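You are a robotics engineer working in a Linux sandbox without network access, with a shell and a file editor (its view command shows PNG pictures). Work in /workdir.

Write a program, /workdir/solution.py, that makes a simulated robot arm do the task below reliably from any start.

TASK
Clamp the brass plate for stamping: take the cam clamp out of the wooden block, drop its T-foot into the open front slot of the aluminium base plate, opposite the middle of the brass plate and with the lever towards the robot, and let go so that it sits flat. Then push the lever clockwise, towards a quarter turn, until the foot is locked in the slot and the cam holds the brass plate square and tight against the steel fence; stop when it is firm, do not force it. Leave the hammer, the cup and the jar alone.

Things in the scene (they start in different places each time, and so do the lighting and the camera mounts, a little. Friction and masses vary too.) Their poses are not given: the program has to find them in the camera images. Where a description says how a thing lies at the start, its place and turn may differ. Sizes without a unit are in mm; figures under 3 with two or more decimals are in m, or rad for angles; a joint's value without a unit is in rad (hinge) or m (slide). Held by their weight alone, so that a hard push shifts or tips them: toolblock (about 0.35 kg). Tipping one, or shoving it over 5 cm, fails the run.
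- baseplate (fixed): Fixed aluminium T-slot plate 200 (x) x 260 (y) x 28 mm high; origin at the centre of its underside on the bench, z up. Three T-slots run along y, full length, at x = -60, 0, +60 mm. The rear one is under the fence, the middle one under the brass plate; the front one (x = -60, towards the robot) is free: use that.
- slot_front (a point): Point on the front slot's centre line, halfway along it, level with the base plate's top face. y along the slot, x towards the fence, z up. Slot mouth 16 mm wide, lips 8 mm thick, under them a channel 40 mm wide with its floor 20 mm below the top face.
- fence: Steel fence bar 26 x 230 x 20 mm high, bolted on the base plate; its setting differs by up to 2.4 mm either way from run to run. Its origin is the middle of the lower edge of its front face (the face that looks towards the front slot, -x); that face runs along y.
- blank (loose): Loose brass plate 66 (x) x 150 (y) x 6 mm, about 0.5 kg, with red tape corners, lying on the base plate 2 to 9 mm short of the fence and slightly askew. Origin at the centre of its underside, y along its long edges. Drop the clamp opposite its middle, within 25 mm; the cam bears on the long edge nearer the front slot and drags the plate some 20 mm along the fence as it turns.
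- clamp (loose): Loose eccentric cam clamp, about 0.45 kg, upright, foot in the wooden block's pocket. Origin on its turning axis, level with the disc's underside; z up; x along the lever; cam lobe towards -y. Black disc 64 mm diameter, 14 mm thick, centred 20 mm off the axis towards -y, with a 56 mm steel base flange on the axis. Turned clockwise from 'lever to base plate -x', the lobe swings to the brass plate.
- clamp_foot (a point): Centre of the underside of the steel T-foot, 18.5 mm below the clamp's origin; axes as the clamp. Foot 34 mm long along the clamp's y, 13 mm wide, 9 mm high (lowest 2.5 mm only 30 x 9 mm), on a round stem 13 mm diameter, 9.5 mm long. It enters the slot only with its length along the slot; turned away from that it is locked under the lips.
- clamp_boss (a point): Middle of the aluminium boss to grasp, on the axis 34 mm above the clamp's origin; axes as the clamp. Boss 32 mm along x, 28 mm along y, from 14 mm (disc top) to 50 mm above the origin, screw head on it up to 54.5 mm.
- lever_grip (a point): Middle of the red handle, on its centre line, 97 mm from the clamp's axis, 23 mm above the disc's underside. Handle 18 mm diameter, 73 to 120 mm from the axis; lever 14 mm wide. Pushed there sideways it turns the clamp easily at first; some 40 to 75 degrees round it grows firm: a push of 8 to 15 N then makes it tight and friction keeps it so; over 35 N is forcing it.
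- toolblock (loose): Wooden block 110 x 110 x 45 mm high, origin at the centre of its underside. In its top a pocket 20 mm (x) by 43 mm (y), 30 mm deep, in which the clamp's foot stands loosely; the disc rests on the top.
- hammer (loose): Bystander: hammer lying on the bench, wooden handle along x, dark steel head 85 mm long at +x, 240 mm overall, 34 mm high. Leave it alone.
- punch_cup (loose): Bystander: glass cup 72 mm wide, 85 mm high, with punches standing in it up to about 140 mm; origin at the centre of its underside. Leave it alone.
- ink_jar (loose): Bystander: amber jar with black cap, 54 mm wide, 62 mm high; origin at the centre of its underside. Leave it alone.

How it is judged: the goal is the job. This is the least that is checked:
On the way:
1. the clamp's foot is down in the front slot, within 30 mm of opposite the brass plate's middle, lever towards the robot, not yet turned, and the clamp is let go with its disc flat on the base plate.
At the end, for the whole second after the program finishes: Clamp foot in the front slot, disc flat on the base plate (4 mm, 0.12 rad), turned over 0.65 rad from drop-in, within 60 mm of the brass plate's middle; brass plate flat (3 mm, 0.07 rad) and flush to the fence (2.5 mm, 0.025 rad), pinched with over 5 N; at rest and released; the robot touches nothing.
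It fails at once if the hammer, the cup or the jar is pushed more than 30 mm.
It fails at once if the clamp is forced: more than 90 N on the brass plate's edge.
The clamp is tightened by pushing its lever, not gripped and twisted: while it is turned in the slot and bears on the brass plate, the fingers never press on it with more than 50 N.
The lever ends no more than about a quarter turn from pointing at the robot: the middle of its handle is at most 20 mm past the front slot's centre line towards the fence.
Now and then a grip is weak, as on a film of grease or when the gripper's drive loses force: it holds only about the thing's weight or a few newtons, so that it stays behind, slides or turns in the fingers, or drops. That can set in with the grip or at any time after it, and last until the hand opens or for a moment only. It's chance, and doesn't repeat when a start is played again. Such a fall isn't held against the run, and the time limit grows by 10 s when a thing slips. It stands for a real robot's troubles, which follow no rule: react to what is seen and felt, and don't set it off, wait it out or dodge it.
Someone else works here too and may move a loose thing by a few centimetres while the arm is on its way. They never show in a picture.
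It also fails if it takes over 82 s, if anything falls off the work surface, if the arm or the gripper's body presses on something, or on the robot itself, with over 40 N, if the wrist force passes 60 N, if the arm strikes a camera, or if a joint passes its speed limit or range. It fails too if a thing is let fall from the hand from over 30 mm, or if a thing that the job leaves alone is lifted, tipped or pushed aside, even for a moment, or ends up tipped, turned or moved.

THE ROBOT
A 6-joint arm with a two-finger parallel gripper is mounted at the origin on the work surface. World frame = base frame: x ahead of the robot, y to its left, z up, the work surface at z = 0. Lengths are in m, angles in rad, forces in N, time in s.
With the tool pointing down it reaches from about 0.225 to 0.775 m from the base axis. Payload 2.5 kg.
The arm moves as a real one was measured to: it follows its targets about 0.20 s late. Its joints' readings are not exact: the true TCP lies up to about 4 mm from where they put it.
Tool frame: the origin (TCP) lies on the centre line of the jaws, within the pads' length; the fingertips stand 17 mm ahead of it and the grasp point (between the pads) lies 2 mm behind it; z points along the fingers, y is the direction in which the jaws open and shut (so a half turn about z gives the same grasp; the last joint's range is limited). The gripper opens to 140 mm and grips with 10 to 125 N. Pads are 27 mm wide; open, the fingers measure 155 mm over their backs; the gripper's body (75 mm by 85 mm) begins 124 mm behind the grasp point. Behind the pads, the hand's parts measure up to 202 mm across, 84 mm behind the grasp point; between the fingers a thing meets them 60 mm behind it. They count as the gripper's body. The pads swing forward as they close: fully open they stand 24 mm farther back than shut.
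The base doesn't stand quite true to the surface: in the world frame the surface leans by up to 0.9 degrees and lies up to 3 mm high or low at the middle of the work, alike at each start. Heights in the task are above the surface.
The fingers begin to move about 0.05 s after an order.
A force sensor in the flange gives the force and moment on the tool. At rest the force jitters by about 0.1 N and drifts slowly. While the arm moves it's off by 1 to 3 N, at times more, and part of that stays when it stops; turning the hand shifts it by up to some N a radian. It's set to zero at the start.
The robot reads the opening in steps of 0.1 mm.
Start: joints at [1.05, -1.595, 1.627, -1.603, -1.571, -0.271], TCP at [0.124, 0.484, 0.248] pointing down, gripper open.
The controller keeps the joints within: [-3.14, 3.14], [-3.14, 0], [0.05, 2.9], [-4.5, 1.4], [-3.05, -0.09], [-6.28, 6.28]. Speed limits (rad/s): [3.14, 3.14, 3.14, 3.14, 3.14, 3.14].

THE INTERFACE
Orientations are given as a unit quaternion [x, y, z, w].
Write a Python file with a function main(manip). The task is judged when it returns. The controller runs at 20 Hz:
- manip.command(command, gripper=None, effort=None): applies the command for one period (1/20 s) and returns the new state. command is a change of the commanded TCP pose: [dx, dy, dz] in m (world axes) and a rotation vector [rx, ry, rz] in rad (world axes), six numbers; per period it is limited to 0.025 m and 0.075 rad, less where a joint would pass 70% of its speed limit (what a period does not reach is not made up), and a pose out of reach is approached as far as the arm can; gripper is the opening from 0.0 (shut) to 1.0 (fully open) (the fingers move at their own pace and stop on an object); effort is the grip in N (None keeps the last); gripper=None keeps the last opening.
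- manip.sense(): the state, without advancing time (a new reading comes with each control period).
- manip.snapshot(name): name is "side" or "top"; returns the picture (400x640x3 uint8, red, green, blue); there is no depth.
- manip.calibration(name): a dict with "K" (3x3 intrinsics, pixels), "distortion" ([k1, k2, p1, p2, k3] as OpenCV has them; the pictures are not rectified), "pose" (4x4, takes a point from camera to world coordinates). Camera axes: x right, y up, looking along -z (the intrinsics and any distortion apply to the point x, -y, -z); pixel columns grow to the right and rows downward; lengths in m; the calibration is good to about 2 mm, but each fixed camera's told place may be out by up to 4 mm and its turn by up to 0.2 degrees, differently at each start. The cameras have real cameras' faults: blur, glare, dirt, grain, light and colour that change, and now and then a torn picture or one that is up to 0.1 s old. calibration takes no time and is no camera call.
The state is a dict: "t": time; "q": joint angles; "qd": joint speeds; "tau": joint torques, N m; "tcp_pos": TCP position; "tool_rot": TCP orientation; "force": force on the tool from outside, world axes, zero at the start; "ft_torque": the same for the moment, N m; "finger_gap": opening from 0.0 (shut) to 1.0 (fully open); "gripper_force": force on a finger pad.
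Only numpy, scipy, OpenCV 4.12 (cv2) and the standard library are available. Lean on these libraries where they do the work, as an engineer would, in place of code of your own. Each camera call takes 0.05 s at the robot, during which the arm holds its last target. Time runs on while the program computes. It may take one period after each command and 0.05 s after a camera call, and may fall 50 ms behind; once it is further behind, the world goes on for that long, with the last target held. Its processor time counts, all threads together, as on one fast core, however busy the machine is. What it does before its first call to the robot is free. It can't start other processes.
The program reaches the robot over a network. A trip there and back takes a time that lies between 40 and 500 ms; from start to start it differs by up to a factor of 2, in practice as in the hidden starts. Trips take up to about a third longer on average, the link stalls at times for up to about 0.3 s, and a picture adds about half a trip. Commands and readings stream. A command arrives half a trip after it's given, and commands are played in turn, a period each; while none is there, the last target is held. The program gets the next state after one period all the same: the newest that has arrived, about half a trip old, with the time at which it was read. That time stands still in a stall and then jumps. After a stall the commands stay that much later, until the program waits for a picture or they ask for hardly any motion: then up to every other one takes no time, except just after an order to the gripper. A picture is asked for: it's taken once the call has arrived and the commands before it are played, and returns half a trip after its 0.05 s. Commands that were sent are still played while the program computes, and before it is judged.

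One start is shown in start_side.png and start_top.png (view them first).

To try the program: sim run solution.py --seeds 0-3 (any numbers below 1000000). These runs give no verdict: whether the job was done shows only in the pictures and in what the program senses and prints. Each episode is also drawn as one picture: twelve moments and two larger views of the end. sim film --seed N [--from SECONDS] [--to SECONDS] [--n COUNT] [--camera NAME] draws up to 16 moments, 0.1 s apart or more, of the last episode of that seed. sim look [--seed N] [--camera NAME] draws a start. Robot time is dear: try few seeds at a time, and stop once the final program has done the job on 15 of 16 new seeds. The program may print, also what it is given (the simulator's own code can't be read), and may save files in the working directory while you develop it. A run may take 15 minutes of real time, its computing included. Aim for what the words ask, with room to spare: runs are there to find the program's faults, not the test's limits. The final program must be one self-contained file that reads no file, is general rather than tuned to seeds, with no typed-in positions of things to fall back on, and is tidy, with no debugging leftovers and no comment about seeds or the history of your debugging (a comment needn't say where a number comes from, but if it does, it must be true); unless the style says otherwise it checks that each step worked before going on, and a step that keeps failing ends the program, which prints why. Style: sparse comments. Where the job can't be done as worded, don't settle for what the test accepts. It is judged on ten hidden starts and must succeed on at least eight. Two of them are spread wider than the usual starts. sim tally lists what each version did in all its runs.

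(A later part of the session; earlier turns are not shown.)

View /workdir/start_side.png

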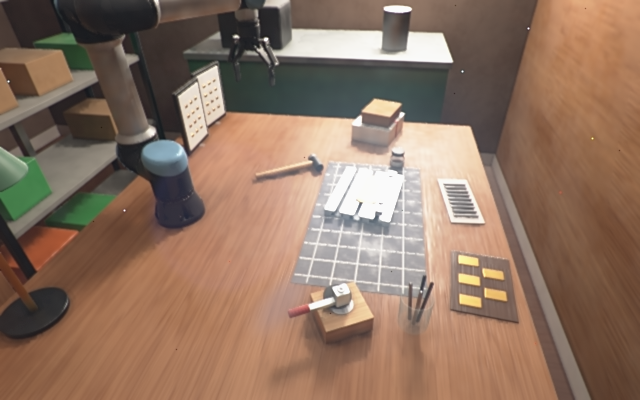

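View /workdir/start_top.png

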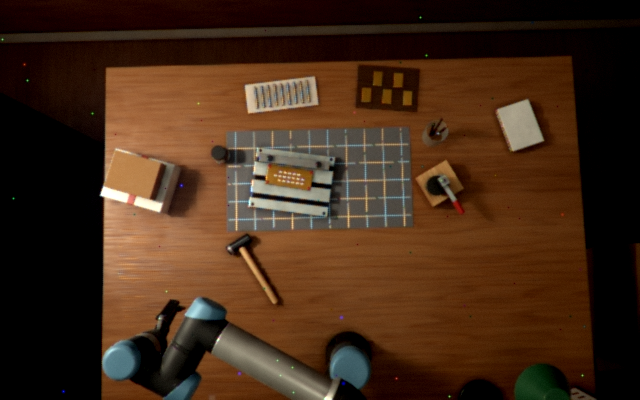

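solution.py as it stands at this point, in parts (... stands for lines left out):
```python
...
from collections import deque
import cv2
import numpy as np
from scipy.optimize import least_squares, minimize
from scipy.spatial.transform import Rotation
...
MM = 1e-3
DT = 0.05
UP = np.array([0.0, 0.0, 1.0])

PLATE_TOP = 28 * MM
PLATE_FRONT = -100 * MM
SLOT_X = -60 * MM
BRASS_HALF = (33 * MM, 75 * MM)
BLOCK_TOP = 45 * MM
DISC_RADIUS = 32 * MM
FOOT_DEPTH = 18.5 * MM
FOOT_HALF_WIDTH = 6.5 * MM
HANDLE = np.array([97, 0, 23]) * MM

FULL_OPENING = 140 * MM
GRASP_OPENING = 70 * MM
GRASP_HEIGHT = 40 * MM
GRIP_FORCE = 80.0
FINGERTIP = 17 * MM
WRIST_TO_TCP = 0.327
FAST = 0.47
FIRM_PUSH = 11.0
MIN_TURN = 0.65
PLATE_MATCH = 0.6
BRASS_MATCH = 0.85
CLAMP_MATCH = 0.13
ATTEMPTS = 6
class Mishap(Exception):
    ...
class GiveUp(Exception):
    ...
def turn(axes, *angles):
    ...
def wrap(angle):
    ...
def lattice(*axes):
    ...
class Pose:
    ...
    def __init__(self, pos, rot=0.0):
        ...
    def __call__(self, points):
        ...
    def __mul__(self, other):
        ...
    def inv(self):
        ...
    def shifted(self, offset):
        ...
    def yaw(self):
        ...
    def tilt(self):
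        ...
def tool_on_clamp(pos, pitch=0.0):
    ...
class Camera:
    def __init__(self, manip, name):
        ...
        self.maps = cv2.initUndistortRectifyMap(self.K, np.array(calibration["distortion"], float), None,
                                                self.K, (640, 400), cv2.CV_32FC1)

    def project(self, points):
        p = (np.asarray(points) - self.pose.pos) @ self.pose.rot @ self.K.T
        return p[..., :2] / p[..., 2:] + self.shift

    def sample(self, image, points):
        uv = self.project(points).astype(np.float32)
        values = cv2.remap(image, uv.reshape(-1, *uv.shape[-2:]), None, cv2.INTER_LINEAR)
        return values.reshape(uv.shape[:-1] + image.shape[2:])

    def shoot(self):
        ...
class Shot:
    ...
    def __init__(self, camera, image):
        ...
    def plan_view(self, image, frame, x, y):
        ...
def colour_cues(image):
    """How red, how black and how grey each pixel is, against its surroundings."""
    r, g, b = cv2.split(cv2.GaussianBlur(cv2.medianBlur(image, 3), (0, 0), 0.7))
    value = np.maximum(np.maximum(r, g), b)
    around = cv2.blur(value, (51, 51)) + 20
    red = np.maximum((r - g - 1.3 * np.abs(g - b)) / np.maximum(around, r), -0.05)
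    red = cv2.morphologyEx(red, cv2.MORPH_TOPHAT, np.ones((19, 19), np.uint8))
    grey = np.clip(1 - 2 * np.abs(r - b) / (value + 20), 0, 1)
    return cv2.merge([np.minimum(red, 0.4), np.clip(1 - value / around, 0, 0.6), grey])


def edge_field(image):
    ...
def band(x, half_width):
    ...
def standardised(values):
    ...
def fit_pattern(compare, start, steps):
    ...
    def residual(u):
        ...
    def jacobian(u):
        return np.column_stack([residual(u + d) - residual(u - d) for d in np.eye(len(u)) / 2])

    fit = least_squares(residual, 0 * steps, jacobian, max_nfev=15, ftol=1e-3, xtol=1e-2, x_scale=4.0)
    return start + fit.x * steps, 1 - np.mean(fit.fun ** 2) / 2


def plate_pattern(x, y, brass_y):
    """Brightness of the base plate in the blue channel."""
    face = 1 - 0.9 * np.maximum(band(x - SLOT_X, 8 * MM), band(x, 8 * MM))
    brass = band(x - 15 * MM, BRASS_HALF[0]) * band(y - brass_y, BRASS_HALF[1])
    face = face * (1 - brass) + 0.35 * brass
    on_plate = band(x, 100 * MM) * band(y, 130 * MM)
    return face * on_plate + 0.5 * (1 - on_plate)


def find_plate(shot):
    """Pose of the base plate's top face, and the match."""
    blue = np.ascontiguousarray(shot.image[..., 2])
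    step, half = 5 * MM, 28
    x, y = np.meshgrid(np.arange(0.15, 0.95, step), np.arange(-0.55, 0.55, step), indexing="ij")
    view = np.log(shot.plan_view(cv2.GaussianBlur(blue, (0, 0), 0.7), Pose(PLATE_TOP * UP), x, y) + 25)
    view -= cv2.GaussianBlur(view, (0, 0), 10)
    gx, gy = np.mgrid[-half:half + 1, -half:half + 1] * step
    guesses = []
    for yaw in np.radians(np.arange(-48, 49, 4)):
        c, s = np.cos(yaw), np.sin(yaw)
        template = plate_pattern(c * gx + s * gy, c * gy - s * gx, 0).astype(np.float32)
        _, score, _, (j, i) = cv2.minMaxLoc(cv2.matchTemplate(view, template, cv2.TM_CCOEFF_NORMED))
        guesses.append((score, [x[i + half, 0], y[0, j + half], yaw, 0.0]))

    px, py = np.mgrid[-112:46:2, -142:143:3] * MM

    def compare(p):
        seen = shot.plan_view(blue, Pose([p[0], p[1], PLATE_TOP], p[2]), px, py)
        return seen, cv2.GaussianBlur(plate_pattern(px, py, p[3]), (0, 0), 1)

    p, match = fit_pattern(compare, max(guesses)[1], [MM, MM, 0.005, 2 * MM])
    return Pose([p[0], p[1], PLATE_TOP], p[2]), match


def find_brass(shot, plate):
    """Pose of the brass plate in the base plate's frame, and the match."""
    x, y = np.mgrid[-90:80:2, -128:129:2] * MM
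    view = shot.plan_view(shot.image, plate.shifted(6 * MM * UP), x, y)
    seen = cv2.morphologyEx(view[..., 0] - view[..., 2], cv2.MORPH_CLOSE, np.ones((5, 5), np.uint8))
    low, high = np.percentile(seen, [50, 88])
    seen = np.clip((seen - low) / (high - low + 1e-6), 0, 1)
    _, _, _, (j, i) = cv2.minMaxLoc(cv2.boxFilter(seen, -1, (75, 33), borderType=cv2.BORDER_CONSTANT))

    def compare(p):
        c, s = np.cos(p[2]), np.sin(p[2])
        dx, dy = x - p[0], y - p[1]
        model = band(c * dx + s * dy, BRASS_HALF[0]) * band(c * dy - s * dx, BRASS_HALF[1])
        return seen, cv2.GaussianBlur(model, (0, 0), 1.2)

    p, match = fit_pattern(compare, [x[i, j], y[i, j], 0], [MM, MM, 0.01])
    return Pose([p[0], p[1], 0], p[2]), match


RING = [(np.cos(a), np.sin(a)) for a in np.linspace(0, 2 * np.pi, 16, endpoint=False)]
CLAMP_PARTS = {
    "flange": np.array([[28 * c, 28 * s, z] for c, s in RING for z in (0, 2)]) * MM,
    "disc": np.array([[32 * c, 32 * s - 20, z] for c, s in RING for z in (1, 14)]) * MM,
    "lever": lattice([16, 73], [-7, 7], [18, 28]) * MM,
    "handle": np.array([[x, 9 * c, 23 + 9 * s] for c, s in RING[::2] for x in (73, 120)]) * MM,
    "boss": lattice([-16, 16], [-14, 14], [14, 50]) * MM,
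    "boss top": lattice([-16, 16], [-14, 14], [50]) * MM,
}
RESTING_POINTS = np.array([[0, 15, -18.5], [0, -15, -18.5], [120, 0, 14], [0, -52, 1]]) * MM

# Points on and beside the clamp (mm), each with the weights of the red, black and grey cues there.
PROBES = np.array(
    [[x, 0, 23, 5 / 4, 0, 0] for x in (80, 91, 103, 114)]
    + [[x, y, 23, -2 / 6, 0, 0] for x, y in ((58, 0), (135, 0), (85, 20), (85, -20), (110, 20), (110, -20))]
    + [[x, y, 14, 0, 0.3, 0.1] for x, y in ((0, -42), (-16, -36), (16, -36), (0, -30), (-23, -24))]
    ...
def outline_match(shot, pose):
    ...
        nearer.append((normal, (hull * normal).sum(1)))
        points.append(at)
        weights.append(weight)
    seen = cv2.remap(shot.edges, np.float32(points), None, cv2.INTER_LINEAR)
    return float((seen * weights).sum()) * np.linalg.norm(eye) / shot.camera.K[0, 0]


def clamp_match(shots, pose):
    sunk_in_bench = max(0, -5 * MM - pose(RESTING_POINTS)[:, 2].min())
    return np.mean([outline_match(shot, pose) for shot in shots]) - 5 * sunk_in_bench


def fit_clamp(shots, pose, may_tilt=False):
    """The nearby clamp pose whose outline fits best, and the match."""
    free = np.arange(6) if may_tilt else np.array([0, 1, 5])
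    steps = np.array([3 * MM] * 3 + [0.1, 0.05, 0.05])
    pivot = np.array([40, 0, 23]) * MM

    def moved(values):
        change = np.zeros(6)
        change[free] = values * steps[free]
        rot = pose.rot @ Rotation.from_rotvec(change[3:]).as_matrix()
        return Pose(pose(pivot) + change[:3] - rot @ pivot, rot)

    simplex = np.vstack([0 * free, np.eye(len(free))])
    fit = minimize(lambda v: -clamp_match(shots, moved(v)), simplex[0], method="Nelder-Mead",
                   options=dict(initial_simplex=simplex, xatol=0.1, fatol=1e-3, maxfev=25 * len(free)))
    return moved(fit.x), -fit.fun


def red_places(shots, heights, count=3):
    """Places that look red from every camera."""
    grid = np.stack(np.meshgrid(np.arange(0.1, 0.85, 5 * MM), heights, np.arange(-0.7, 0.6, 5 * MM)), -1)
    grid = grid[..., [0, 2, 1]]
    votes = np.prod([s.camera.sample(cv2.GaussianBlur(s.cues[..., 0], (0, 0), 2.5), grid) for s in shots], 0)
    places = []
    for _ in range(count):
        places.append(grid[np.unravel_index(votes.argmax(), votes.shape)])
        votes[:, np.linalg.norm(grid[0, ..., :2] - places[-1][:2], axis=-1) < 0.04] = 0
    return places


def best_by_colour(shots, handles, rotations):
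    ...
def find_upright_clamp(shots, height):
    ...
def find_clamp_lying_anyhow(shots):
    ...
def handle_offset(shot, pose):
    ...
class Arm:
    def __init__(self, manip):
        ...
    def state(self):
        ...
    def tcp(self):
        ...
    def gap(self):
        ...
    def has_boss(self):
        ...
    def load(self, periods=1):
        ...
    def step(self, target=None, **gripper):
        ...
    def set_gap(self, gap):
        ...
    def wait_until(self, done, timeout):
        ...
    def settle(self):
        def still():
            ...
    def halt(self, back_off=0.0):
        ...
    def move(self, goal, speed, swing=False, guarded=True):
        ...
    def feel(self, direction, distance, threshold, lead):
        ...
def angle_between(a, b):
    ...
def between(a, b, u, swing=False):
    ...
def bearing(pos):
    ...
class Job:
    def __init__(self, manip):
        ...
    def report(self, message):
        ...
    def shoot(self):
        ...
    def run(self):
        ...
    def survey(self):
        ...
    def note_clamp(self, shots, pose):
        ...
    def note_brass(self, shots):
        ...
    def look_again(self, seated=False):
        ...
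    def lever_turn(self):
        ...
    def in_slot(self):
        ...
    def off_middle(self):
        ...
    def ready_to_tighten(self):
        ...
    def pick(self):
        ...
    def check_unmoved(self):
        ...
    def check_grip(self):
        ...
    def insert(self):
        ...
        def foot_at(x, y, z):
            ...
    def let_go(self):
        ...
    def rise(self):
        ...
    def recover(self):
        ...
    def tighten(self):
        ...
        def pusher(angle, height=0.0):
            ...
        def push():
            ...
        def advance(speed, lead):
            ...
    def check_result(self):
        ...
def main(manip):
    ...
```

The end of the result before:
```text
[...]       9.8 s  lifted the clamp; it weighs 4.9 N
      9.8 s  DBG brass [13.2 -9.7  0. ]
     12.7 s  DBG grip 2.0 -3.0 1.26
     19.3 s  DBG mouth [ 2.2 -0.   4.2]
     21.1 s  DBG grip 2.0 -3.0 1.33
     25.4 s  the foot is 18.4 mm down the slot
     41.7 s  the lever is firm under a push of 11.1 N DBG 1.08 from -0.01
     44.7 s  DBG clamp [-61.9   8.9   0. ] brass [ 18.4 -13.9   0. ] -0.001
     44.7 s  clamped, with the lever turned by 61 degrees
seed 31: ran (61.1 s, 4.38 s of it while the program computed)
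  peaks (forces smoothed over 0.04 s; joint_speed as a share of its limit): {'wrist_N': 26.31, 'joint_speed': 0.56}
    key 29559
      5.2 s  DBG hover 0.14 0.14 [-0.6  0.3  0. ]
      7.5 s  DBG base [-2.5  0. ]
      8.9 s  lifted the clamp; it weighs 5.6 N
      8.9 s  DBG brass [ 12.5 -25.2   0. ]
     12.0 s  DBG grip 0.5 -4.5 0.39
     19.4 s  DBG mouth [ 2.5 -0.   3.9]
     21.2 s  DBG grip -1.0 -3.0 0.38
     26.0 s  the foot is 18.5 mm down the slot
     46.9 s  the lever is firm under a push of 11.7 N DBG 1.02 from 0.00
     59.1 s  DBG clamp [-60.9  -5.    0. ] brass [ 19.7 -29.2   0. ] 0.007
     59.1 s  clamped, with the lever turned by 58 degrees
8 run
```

```bash
cd /workdir; cat > show.py <<'E'
import pickle,sys,numpy as np,cv2,dbg
o=[]
for a in sys.argv[1:]:
    k,idx=a.split(':');d=pickle.load(open(f'data/r_{k}.pkl','rb'))
    print(k,[(i,p[0],p[1][1],round(p[2]['t'])) for i,p in enumerate(d['pics'])])
    for i in map(int,idx.split(',')):
        n,st,s,im=d['pics'][i]; im=im[100:340,170:490] if n=='top' else im[110:350,180:500]
        im=cv2.resize(im[...,::-1],None,fx=1.5,fy=1.5,interpolation=cv2.INTER_CUBIC);cv2.putText(im,f'{k}:{i} t={s["t"]:.0f}',(5,15),0,.5,(0,255,0));o.append(im)
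cv2.imwrite('z.png',dbg.grid(o,4))
E
python3 show.py 29488:7,8,9,10 31752:0,4,7,8 31971:5,6,7,8 29559:1,6,7,8,9,10,11,12
```

View /workdir/z.png

```text
Traceback (most recent call last):
  File "/workdir/show.py", line 4, in <module>
    k,idx=a.split(':');d=pickle.load(open(f'data/r_{k}.pkl','rb'))
                                     ~~~~^^^^^^^^^^^^^^^^^^^^^^^^
FileNotFoundError: [Errno 2] No such file or directory: 'data/r_29488.pkl'
```

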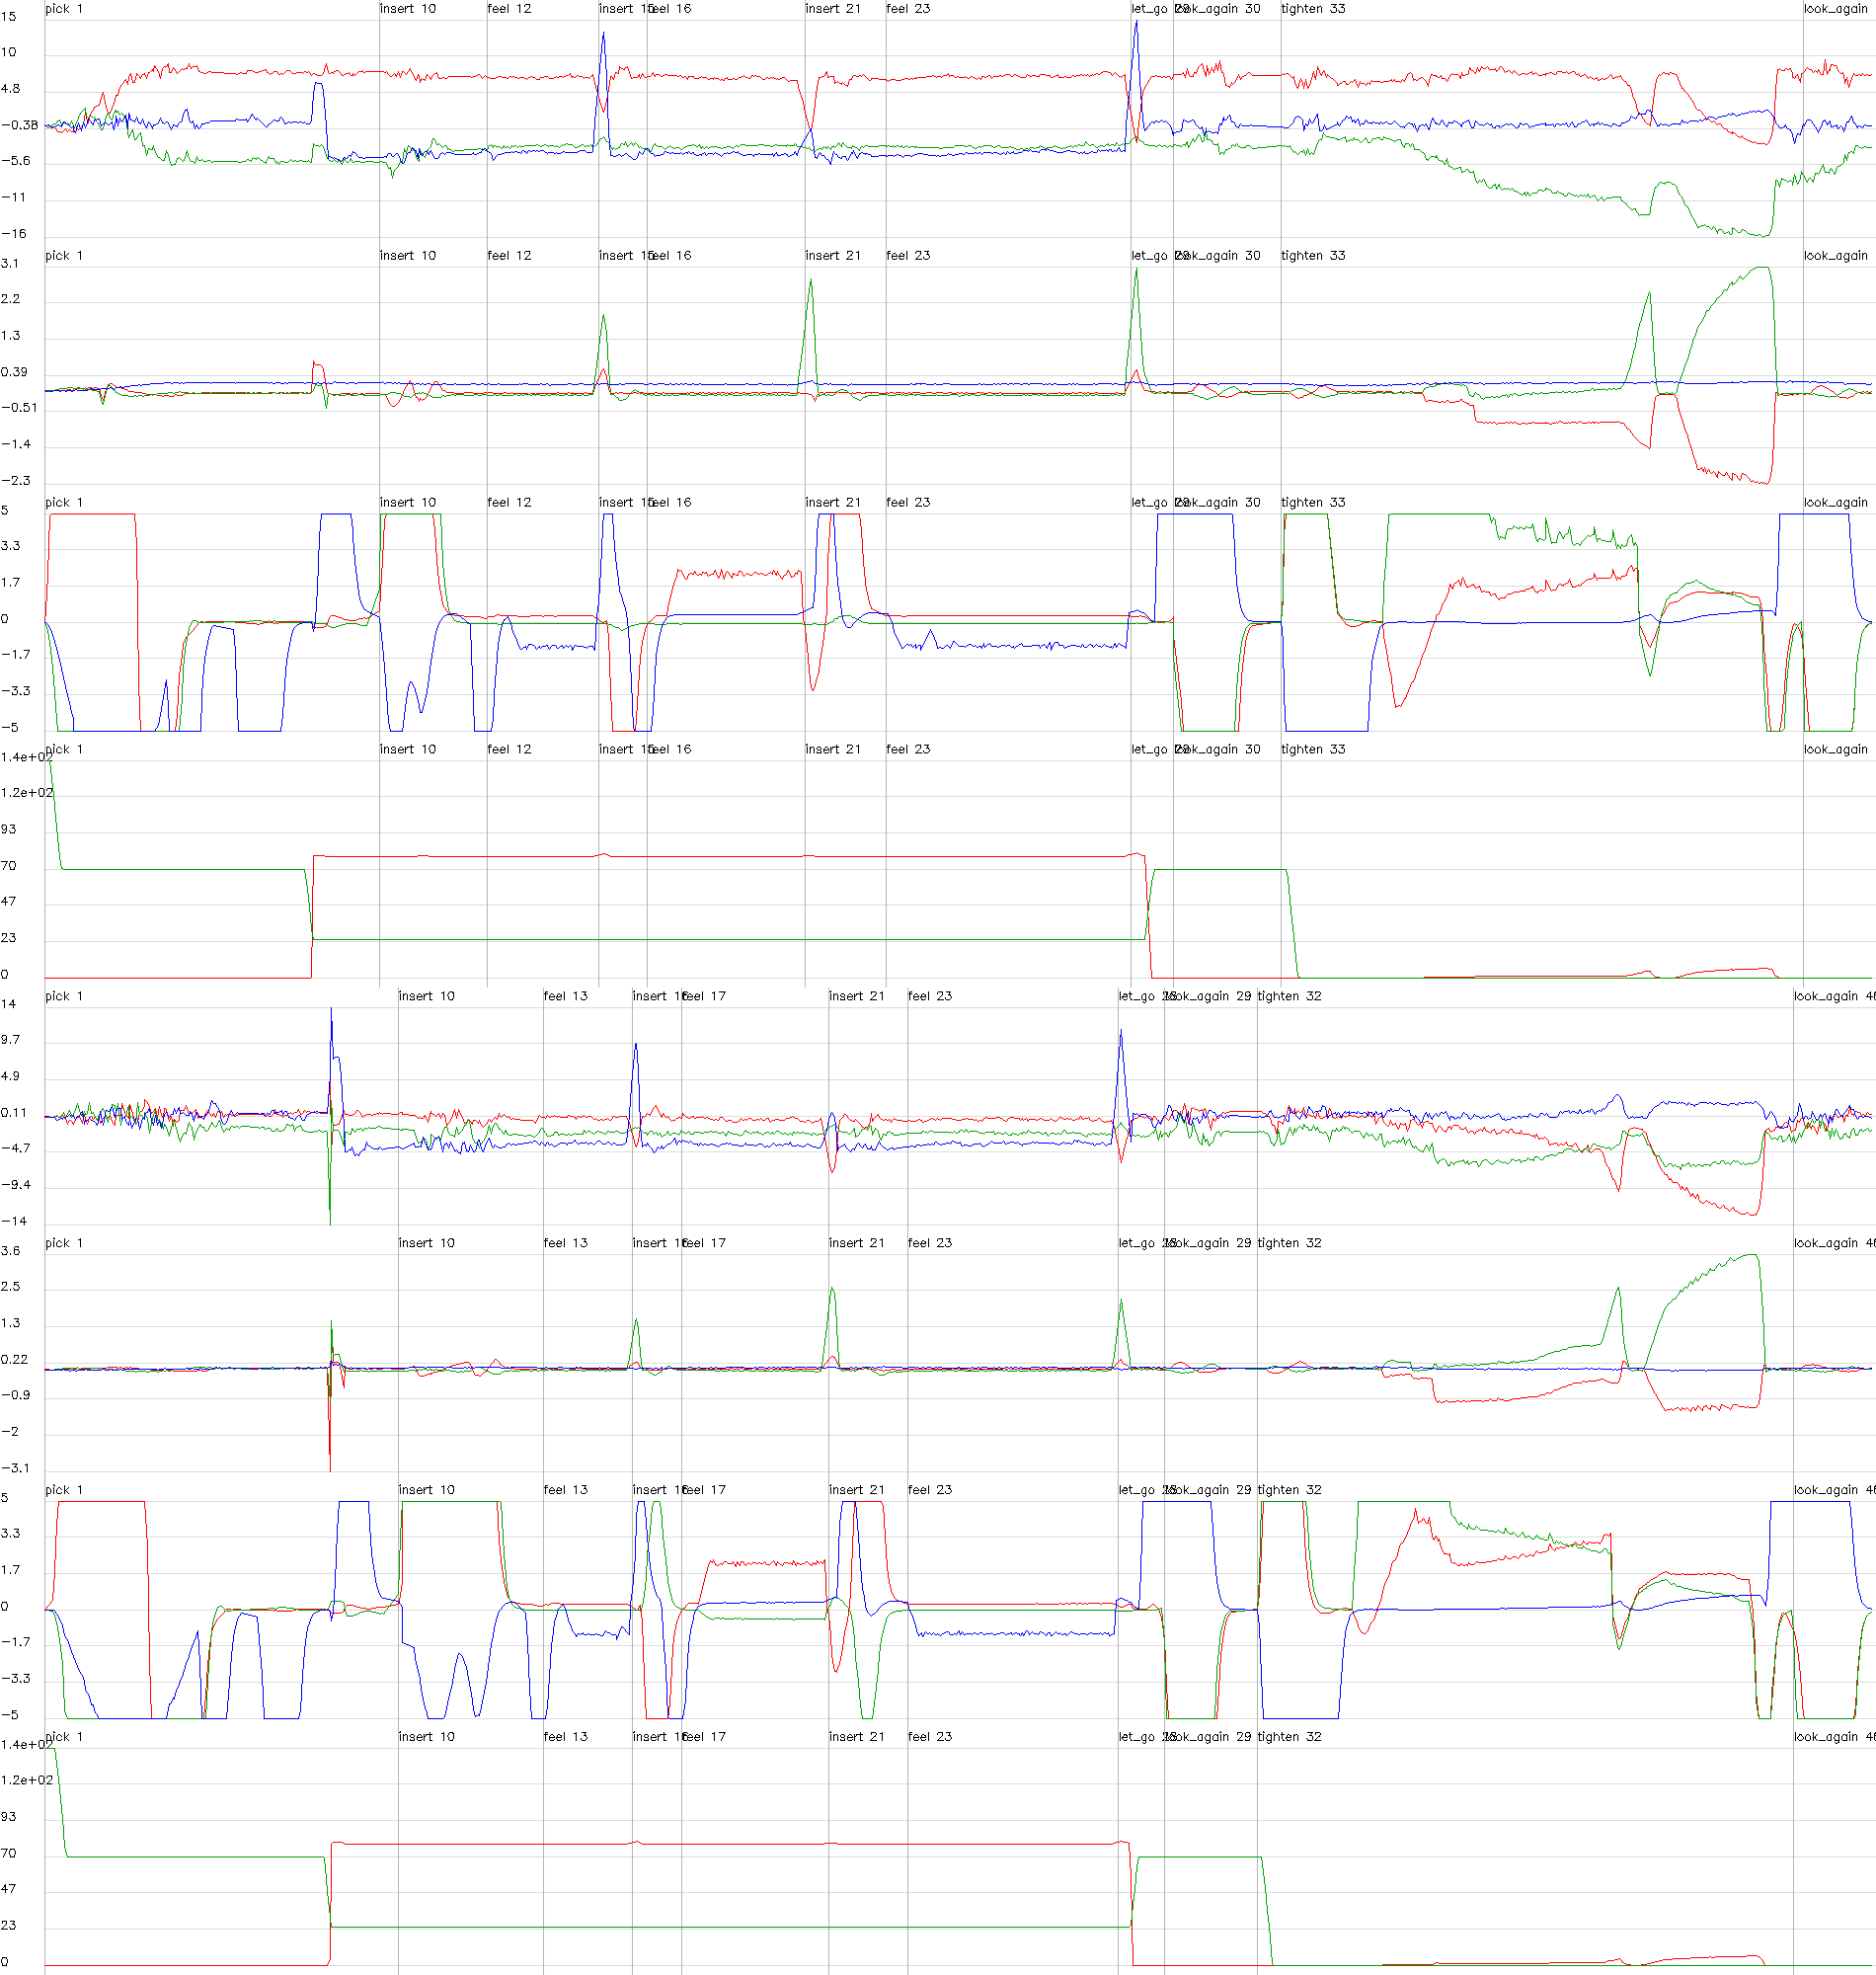

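```bash
cd /workdir; python3 show.py 31752:0,4,7,8 31971:5,6,7,8 29559:1,6,7,8,9,10,11,12
```

View /workdir/z.png

```text
31752 [(0, 'top', 'survey', 0), (1, 'side', 'survey', 0), (2, 'side', 'pick', 5), (3, 'side', 'run', 7), (4, 'top', 'run', 9), (5, 'side', 'insert', 12), (6, 'side', 'insert', 21), (7, 'top', 'look_again', 32), (8, 'side', 'look_again', 32), (9, 'side', 'pick', 35), (10, 'top', 'look_again', 40), (11, 'side', 'look_again', 40), (12, 'side', 'pick', 43), (13, 'top', 'look_again', 48), (14, 'side', 'look_again', 48)]
31971 [(0, 'top', 'survey', 0), (1, 'side', 'survey', 0), (2, 'side', 'pick', 6), (3, 'side', 'run', 9), (4, 'top', 'run', 10), (5, 'side', 'insert', 14), (6, 'side', 'insert', 15), (7, 'top', 'look_again', 22), (8, 'side', 'look_again', 23), (9, 'top', 'look_again', 26), (10, 'side', 'look_again', 26), (11, 'top', 'look_again', 30), (12, 'side', 'look_again', 30)]
29559 [(0, 'top', 'survey', 0), (1, 'side', 'survey', 0), (2, 'side', 'pick', 5), (3, 'side', 'run', 8), (4, 'top', 'run', 9), (5, 'side', 'insert', 12), (6, 'side', 'insert', 22), (7, 'top', 'look_again', 29), (8, 'side', 'look_again', 29), (9, 'top', 'look_again', 33), (10, 'side', 'look_again', 33), (11, 'top', 'look_again', 50), (12, 'side', 'look_again', 50), (13, 'top', 'look_again', 55), (14, 'side', 'look_again', 55), (15, 'top', 'look_again', 59), (16, 'side', 'look_again', 60)]
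```

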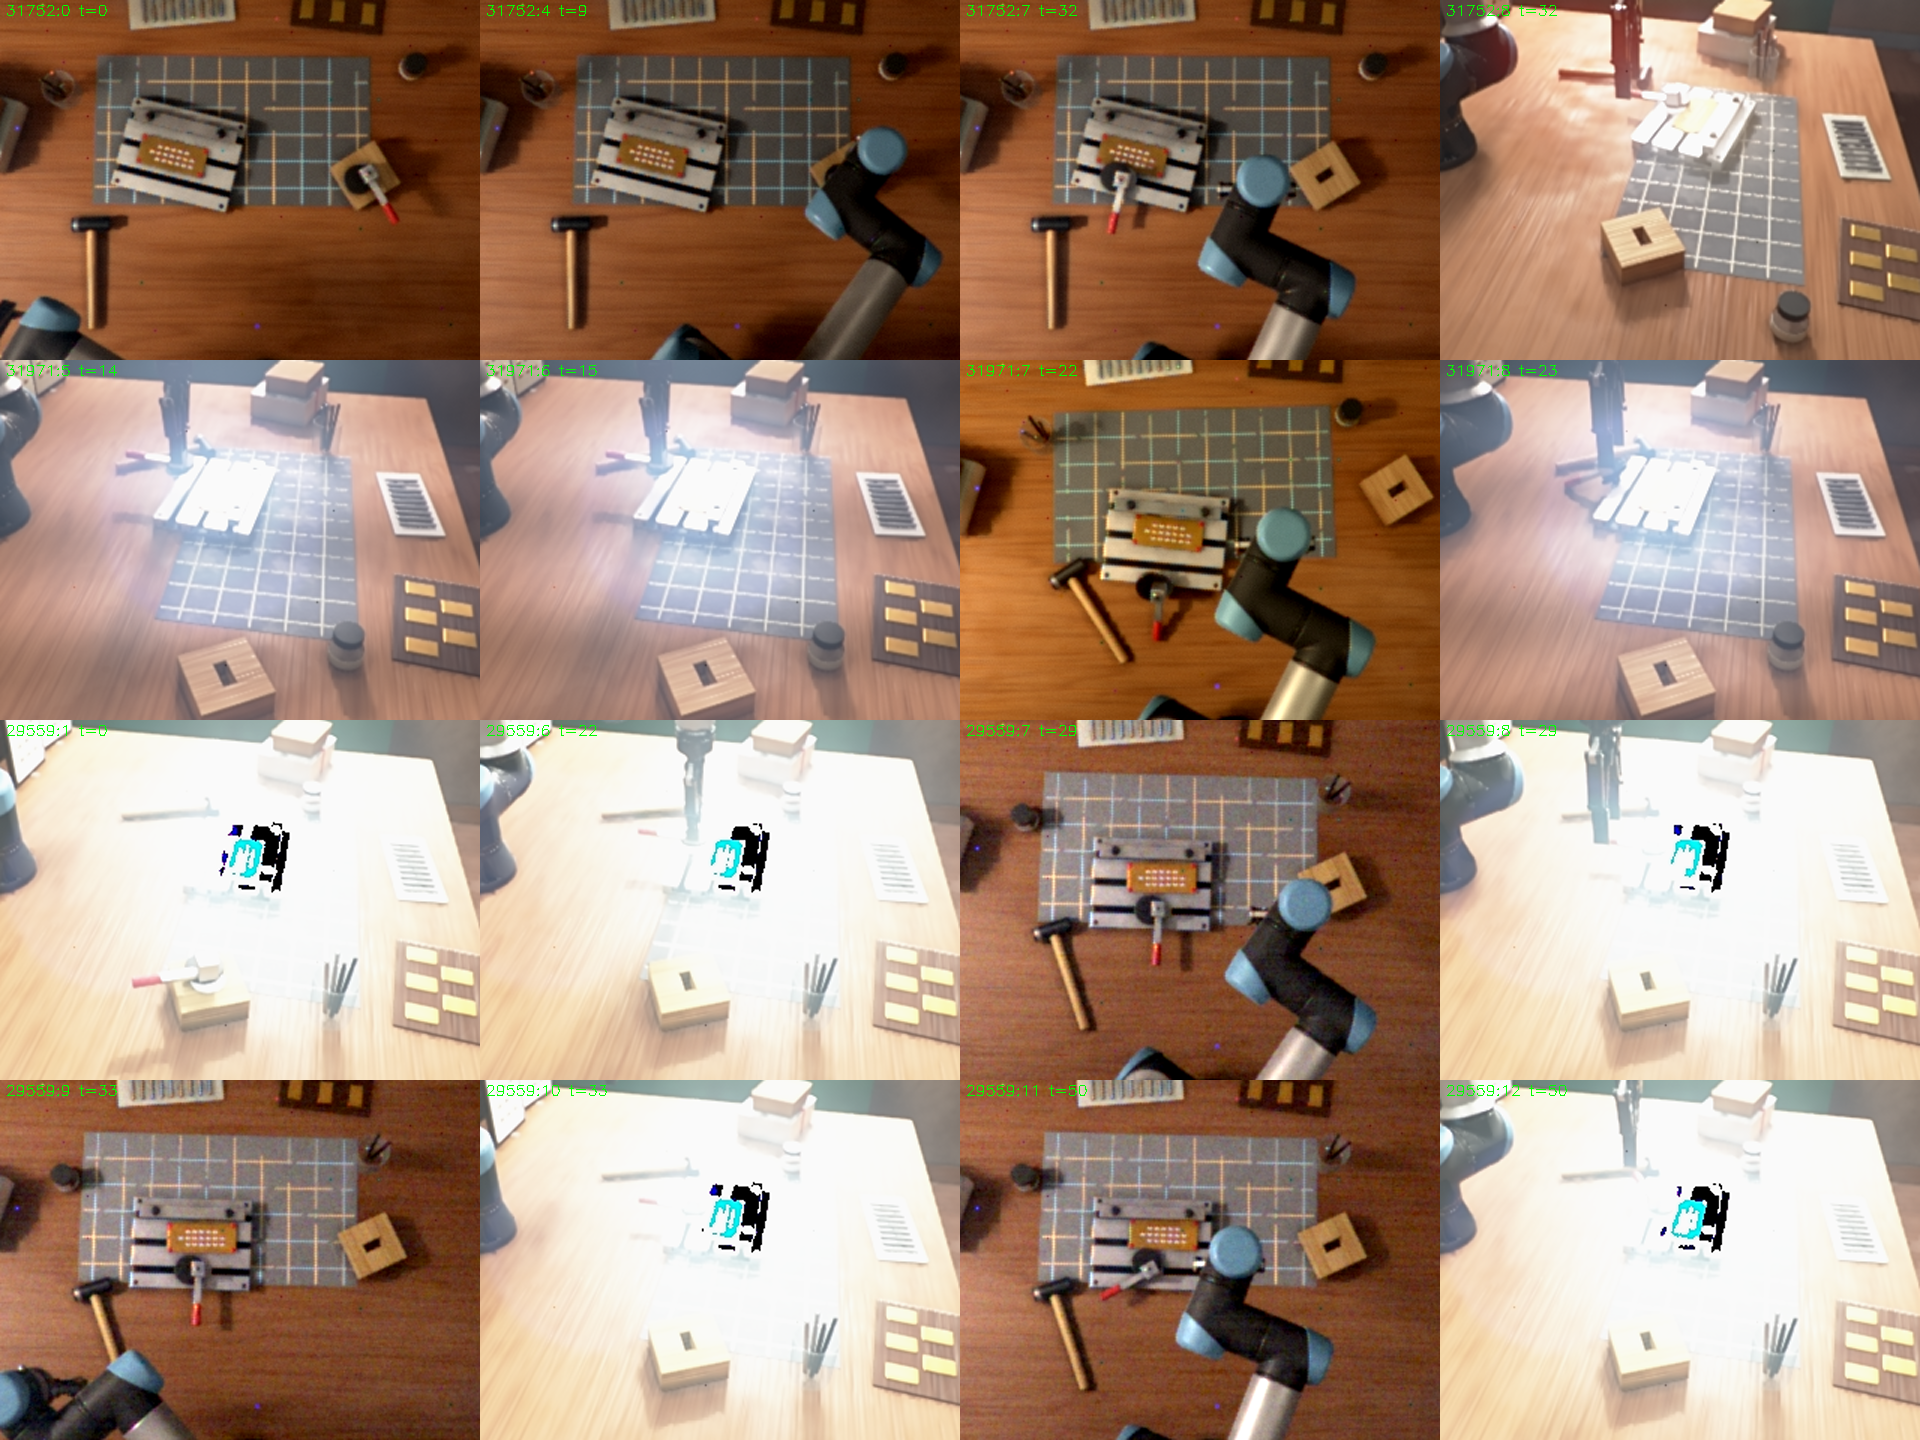

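```bash
cd /workdir; python3 - <<'E'
s=open('solution.py').read()
def rep(a,b,c=1):
    global s
    assert s.count(a)>=1,a
    s=s.replace(a,b)
def between(a,b,new):
    global s
    i=s.index(a);j=s.index(b,i);s=s[:i]+new+s[j:]
rep("1.3 * np.abs(g - b))","np.maximum(1.3 * (g - b), 0.3 * (b - g)))")
rep("def plate_pattern(x, y, brass_y):","def plate_pattern(x, y, brass_x=10 * MM, brass_y=0.0):")
rep("band(x - 15 * MM, BRASS_HALF[0])","band(x - brass_x, BRASS_HALF[0])")
rep("c * gy - s * gx, 0)","c * gy - s * gx)")
rep("yaw, 0.0]))","yaw, 10 * MM, 0.0]))")
rep("plate_pattern(px, py, p[3])","plate_pattern(px, py, *p[3:])")
rep("[MM, MM, 0.005, 2 * MM]","[MM, MM, 0.005, 2 * MM, 2 * MM]")
rep("BRASS_HALF = (33 * MM, 75 * MM)\n","BRASS_HALF = (33 * MM, 75 * MM)\nBRASS_THICKNESS = 6 * MM\n")
rep("plate.shifted(6 * MM * UP), x, y)","plate.shifted(BRASS_THICKNESS * UP), x, y)")
rep('''    def sample(self''','''    def along_ray(self, point, height):
        """The point at another height that shows at the same pixel."""
        ray = point - self.pose.pos
        return self.pose.pos + ray * (height - self.pose.pos[2]) / ray[2]

    def sample(self''')
between("def clamp_match","def fit_clamp",'''def clamp_match(shots, pose):
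    """The outline's match in all pictures, less a penalty for a leaning clamp that rests on nothing."""
    lowest = pose(RESTING_POINTS)[:, 2].min()
    unsupported = max(0, np.abs(lowest - SUPPORTS).min() - 4 * MM) if pose.tilt > 0.12 else 0
    return sum(outline_match(shot, pose) for shot in shots) - 10 * unsupported


''')
rep("RESTING_POINTS = ","SUPPORTS = np.array([0, PLATE_TOP, BLOCK_TOP])\nSEATS = (PLATE_TOP, PLATE_TOP + BRASS_THICKNESS, BLOCK_TOP)\nRESTING_POINTS = ")
between("def red_places","# Motion",'''def red_places(shots, heights, count=4):
    """Places that look red from above, the more so if they do from the side, which glare may blind."""
    z, x, y = np.meshgrid(heights, np.arange(0.1, 0.85, 5 * MM), np.arange(-0.7, 0.6, 5 * MM), indexing="ij")
    grid = np.stack([x, y, z], -1)
    top, side = (s.camera.sample(cv2.GaussianBlur(s.cues[..., 0], (0, 0), 2.5), grid) for s in shots)
    votes = top * (side + 0.06)
    places = []
    for _ in range(count):
        places.append(grid[np.unravel_index(votes.argmax(), votes.shape)])
        votes[:, np.linalg.norm(grid[0, ..., :2] - places[-1][:2], axis=-1) < 0.04] = 0
    return places


def best_by_colour(shots, positions, rotations):
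    """The best by colour of the clamp poses with positions[i, j] and rotations[j]."""
    points = positions[:, :, None] + PROBES[:, :3] * MM @ rotations.transpose(0, 2, 1)
    scores = sum((s.camera.sample(s.cues, points) * PROBES[:, 3:]).sum((2, 3)) for s in shots)
    i, j = np.unravel_index(scores.argmax(), scores.shape)
    return Pose(positions[i, j], rotations[j])


def best_round_handle(shots, place, rotations):
    handles = place + lattice([-5, 0, 5], [-5, 0, 5], [0]) * MM
    return best_by_colour(shots, handles[:, None] - rotations @ HANDLE, rotations)


def best_fit(shots, starts, may_tilt=False):
    starts = sorted(starts, key=lambda start: -clamp_match(shots, start))[:3]
    return max((fit_clamp(shots, start, may_tilt) for start in starts), key=lambda fit: fit[1])


def swung(pose):
    """Poses turned a little about the handle, whose place the colours give best."""
    return [pose * Pose(HANDLE, yaw) * Pose(-HANDLE) for yaw in (-0.08, 0.0, 0.08)]


def find_clamp_in_block(shots):
    rotations = turn("z", np.radians(np.arange(0, 360, 4)))
    roughs = [best_round_handle(shots, place, rotations) for place in red_places(shots, [BLOCK_TOP + HANDLE[2]])]
    return best_fit(shots, [start for rough in roughs for start in swung(rough)])


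def find_clamp_in_slot(shots, plate):
    rotations = turn("z", plate.yaw + np.pi - np.radians(np.arange(-20, 110, 3)))
    places = plate(lattice([SLOT_X], np.arange(-110, 111, 3) * MM, [0]))
    return best_fit(shots, swung(best_by_colour(shots[:1], np.repeat(places[:, None], len(rotations), 1), rotations)))


def find_clamp_anywhere(shots):
    """Find a clamp that may have fallen: it then leans on its foot and handle, and perhaps on its lobe."""
    top = shots[0]
    rotations = turn("ZY", np.radians(lattice(np.arange(0, 360, 6), [0, 15, 30])))
    roughs = [best_round_handle([top], place, rotations) for place in red_places(shots, np.arange(8, 100, 7) * MM)]
    rough = max(roughs, key=lambda pose: fit_clamp([top], pose)[1])

    def placed(rot, height):
        handle = top.camera.along_ray(rough(HANDLE), height + (rot @ HANDLE)[2])
        return Pose(handle - rot @ HANDLE, rot)

    leanings = [(support, pitch, roll) for support, pitches in zip(SUPPORTS, (range(10, 50, 5), [15], [15]))
                for pitch in pitches for roll in (-24, -12, 0, 12, 24)]
    starts = []
    for support, pitch, roll in leanings:
        for yaw in np.degrees(rough.yaw) + np.array([-6, 0, 6]):
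            rot = turn("ZYX", np.radians([yaw, pitch, roll]))
            starts.append(placed(rot, support - (RESTING_POINTS @ rot[2]).min()))
    leaning = best_fit(shots, starts, may_tilt=True)
    upright = best_fit(shots, [start for seat in SEATS for start in swung(placed(turn("z", rough.yaw), seat))])
    return leaning if leaning[1] > upright[1] and leaning[0].tilt > 0.12 else upright


def handle_offset(shot, pose):
    """How far above and to the right of its expected place the handle shows, and how red it is there."""
    right, down, _ = shot.camera.pose.rot.T
    offsets = lattice(np.arange(-60, 31, 1.5), np.arange(-15, 31, 1.5)) * MM
    points = pose(PROBES[:10, :3] * MM) + (offsets @ [-down, right])[:, None]
    red = cv2.GaussianBlur(shot.cues[..., 0], (0, 0), 1)
    scores = shot.camera.sample(red, points) @ PROBES[:10, 3]
    return offsets[scores.argmax()], scores.max()


''')
open('solution.py','w').write(s)
E
cat > t5.py <<'E'
from solution import *
import solution as S,dbg,pickle,glob,time,sys
np.set_printoptions(precision=1,suppress=True,linewidth=200)
class M:
    def __init__(s,cal):s.cal=cal
    def calibration(s,n):return s.cal[n]
def shot(c,im,und=True): return Shot(c,cv2.remap(im,*c.maps,cv2.INTER_LINEAR) if und else im)
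def survey(sh):
    C,m=find_clamp_in_block(sh); Q=[fit_clamp([x],C) for x in sh]; mid=(Q[0][0].pos+Q[1][0].pos)/2
    for x,q in zip(sh,Q): x.camera.shift=x.camera.project(q[0].pos)-x.camera.project(mid)
    P,mp=find_plate(sh[0]);B,mb=find_brass(sh[0],P)
    print('  block %.2f %.2f plate %.2f brass %.2f'%(Q[0][1],Q[1][1],mp,mb),(Q[0][0].pos-Q[1][0].pos)*1e3,B.pos*1e3,round(B.yaw,2))
    return P
def E(P,sh):return '%s %s top %.2f side %.2f'%(P.pos*1e3,Rotation.from_matrix(P.rot).as_euler('ZYX',degrees=True),*[outline_match(x,P) for x in sh])
if __name__=='__main__':
  o=[]
  for f in sorted(glob.glob('data/f_*')):
    d=pickle.load(open(f,'rb'));cams=[Camera(M(d['cal']),n) for n in('top','side')];print(f)
    survey([shot(c,i,0) for c,i in zip(cams,d['pics'][0][1])])
    sh=[shot(c,i,0) for c,i in zip(cams,d['pics'][-1][1])]
    t=time.process_time();P,m=find_clamp_anywhere(sh);print('   both',E(P,sh),round(time.process_time()-t,2))
    sb=[sh[0],shot(cams[1],0*d['pics'][-1][1][1]+255,0)]
    P,m=find_clamp_anywhere(sb);print('   top ',E(P,sh))
  for f in sorted(glob.glob('data/r_*')):
    d=pickle.load(open(f,'rb'));cams=[Camera(M(d['cal']),n) for n in('top','side')];print(f);p=d['pics']
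    Pl=survey([shot(cams[0],p[0][3]),shot(cams[1],p[1][3])]); n=0
    for i in range(2,len(p)):
        if p[i][0]=='top' and 'look_again' in p[i][1] and n<(4 if f[7:12] in('29559','31971') else 2):
            n+=1;sh=[shot(cams[0],p[i][3]),shot(cams[1],p[i+1][3])]
            P,m=find_clamp_in_slot(sh,Pl);print('   slot',E(P,sh))
            P,m=find_clamp_anywhere(sh);print('   any ',E(P,sh))
E
export OPENBLAS_NUM_THREADS=1; python3 t5.py
```

```text
data/f_29107.pkl
  block 0.35 0.30 plate 0.87 brass 0.99 [-0.1  2.8  0. ] [12.4  7.6  0. ] -0.0
   both [369.2 -28.6  22. ] [171.   14.4  22.4] top 0.31 side 0.19 1.83
   top  [367.1 -28.2  18.7] [170.8   9.7  20.3] top 0.32 side 0.12
data/f_29711.pkl
  block 0.32 0.28 plate 0.84 brass 0.99 [-1.2 -1.8  0. ] [11.5 16.1  0. ] -0.02
   both [381.7 134.3  48.3] [176.6  30.1   3.9] top 0.25 side 0.22 1.3
   top  [383.2 134.3  39.2] [176.9  27.    6.6] top 0.27 side 0.07
data/f_30485.pkl
  block 0.34 0.26 plate 0.85 brass 0.97 [ 1.9 -3.9  0. ] [13.3  4.   0. ] -0.01
   both [215.1 393.4  27.1] [-13.7  20.1 -38. ] top 0.07 side 0.13 1.4
   top  [582.5 360.2  45. ] [3.7 0.  0. ] top 0.09 side -0.03
data/f_30535.pkl
  block 0.32 0.37 plate 0.86 brass 0.98 [4.4 2.4 0. ] [11.3  7.7  0. ] 0.01
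   both [317.8  -1.8  27. ] [174.9  17.2  21.4] top 0.32 side 0.18 1.15
   top  [317.6  -1.7  23.2] [174.6  15.1  21.4] top 0.33 side 0.15
data/f_31617.pkl
  block 0.33 0.26 plate 0.84 brass 0.99 [-0.8  4.9  0. ] [13.4 11.   0. ] 0.0
   both [ 502.4 -244.1   60.9] [160.6  36.3  -4.6] top 0.27 side 0.13 1.41
   top  [ 501.  -245.2   56.7] [159.8  33.3  -3.2] top 0.27 side 0.08
data/f_31730.pkl
  block 0.33 0.29 plate 0.91 brass 0.99 [3.  3.3 0. ] [13.2 11.9  0. ] -0.01
   both [568.5 144.8  49.9] [164.6  29.9  -0. ] top 0.26 side 0.14 1.27
   top  [567.9 145.8  48.5] [165.2  29.5  -0.9] top 0.26 side 0.14
data/f_31907.pkl
  block 0.32 0.26 plate 0.84 brass 0.99 [ 7.1 -2.   0. ] [13.   2.1  0. ] 0.02
   both [413.4 154.   49.6] [172.8  29.4   2.8] top 0.23 side 0.18 1.19
   top  [413.  153.6  47.5] [172.3  28.1   2.6] top 0.23 side 0.17
data/f_32386.pkl
  block 0.32 0.21 plate 0.90 brass 0.98 [-3.   4.7  0. ] [13.1 -5.7  0. ] 0.01
   both [ 463.  -139.2   19. ] [176.2  14.9  26.8] top 0.32 side 0.12 1.26
   top  [ 462.7 -138.7   20.9] [176.1  16.4  26.2] top 0.32 side 0.11
data/r_29049.pkl
  block 0.33 0.29 plate 0.86 brass 0.99 [ 1.3 -4.   0. ] [13.8 17.6  0. ] -0.03
   slot [466.7 -58.5  28. ] [95.3  0.   0. ] top 0.15 side 0.09
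   any  [ 515.1 -334.3   45. ] [160.   0.   0.] top 0.32 side 0.28
   slot [466.3 -57.3  28. ] [106.2   0.    0. ] top 0.20 side 0.08
   any  [ 514.9 -333.2   45. ] [159.5   0.    0. ] top 0.33 side 0.29
data/r_29291.pkl
  block 0.32 0.26 plate 0.84 brass 0.99 [-4.4 -4.9  0. ] [11.8 21.5  0. ] -0.01
   slot [483.7 142.9  28. ] [176.1   0.    0. ] top 0.27 side 0.15
   any  [483.7 142.5  34. ] [176.9   0.    0. ] top 0.26 side 0.16
   slot [481.6 149.2  28. ] [132.4   0.    0. ] top 0.26 side 0.14
   any  [481.5 149.1  28. ] [132.4   0.    0. ] top 0.26 side 0.14
data/r_29559.pkl
  block 0.34 0.14 plate 0.85 brass 0.97 [12.8  1.3  0. ] [ 12.3 -25.7   0. ] 0.02
   slot [438.6 122.1  28. ] [178.8   0.    0. ] top 0.29 side 0.01
   any  [451.4  27.   23.9] [75.5 10.2 26.7] top 0.22 side 0.01
   slot [438.7 122.3  28. ] [179.1   0.    0. ] top 0.28 side 0.02
   any  [442.1 120.6  43.7] [179.    8.5   2.7] top 0.28 side 0.02
   slot [436.7 139.8  28. ] [120.8   0.    0. ] top 0.28 side 0.02
   any  [435.9 138.9  34. ] [120.6   0.    0. ] top 0.28 side 0.02
   slot [437.  139.6  28. ] [121.3   0.    0. ] top 0.28 side 0.02
   any  [436.1 138.9  34. ] [120.8   0.    0. ] top 0.28 side 0.02
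data/r_29949.pkl
  block 0.31 0.29 plate 0.89 brass 0.97 [-3.6  1.3  0. ] [13.  -9.8  0. ] -0.01
   slot [464.1 -27.7  28. ] [-176.8    0.     0. ] top 0.25 side 0.19
   any  [464.2 -27.8  28. ] [-176.9    0.     0. ] top 0.25 side 0.19
   slot [461.2 -11.5  28. ] [122.   0.   0.] top 0.25 side 0.14
   any  [461.1 -11.2  28. ] [122.   0.   0.] top 0.25 side 0.14
data/r_30766.pkl
  block 0.20 0.33 plate 0.91 brass 0.97 [-1.8  7.8  0. ] [11.8 15.5  0. ] 0.01
   slot [429.6 165.2  28. ] [-178.1    0.     0. ] top 0.30 side 0.10
   any  [432.6 162.9  42.6] [-179.3    8.3    1.3] top 0.29 side 0.11
   slot [425.9 180.7  28. ] [123.6   0.    0. ] top 0.28 side 0.11
   any  [426.2 180.8  28. ] [123.6   0.    0. ] top 0.27 side 0.11
data/r_31659.pkl
  block 0.33 0.34 plate 0.89 brass 0.99 [ 5.4  7.9 -0. ] [13.6 -4.6  0. ] 0.02
   slot [571.1  42.   28. ] [167.6   0.    0. ] top 0.27 side 0.10
   any  [570.5  41.8  34. ] [168.   0.   0.] top 0.27 side 0.15
   slot [573.1  62.   28. ] [111.4   0.    0. ] top 0.27 side 0.10
   any  [572.5  60.8  34. ] [111.2   0.    0. ] top 0.27 side 0.10
data/r_31707.pkl
  block 0.33 0.28 plate 0.84 brass 0.96 [-1.9 -1.4  0. ] [ 12.2 -22.3   0. ] 0.03
   slot [574.6 -19.   28. ] [-178.8    0.     0. ] top 0.27 side 0.15
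   any  [574.6 -19.   28. ] [-178.8    0.     0. ] top 0.27 side 0.15
   slot [572.1  -5.1  28. ] [128.5   0.    0. ] top 0.27 side 0.12
   any  [572.7  -5.1  28. ] [128.8   0.    0. ] top 0.28 side 0.11
data/r_31752.pkl
  block 0.34 0.26 plate 0.88 brass 0.99 [-0.8  3.2  0. ] [-8.  10.3  0. ] 0.0
   slot [461.1 230.4  28. ] [169.2   0.    0. ] top 0.27 side 0.08
   any  [857.8 -90.2  37.1] [-80.8  25.   11.7] top 0.10 side 0.02
   slot [461.3 230.3  28. ] [169.1   0.    0. ] top 0.27 side 0.09
   any  [ 771.5 -167.    34. ] [-6.7  0.   0. ] top 0.04 side 0.06
data/r_31971.pkl
  block 0.33 0.28 plate 0.91 brass 0.98 [1.  1.3 0. ] [11.5 -6.7  0. ] -0.02
   slot [426.  223.7  28. ] [114.1   0.    0. ] top 0.10 side 0.03
   any  [350.2 149.4  66.4] [174.1  18.1   0.8] top 0.26 side 0.08
   slot [426.8 223.   28. ] [114.   0.   0.] top 0.09 side 0.04
   any  [353.4 152.1  36.9] [174.1  23.2   0.6] top 0.29 side 0.04
   slot [426.1 222.5  28. ] [114.   0.   0.] top 0.10 side 0.03
   any  [352.9 152.4  33.7] [173.6  23.    0.3] top 0.30 side 0.02
data/r_32313.pkl
  block 0.34 0.22 plate 0.86 brass 0.94 [-4.8  0.6  0. ] [13.7  3.   0. ] 0.0
   slot [549.4  41.3  28. ] [-173.7    0.     0. ] top 0.26 side 0.06
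   any  [552.4  38.6  43.7] [-174.2    9.5    5.8] top 0.27 side 0.06
   slot [543.8  59.3  28. ] [123.2   0.    0. ] top 0.30 side 0.03
   any  [544.3  59.6  34. ] [124.7   0.    0. ] top 0.30 side 0.03
```

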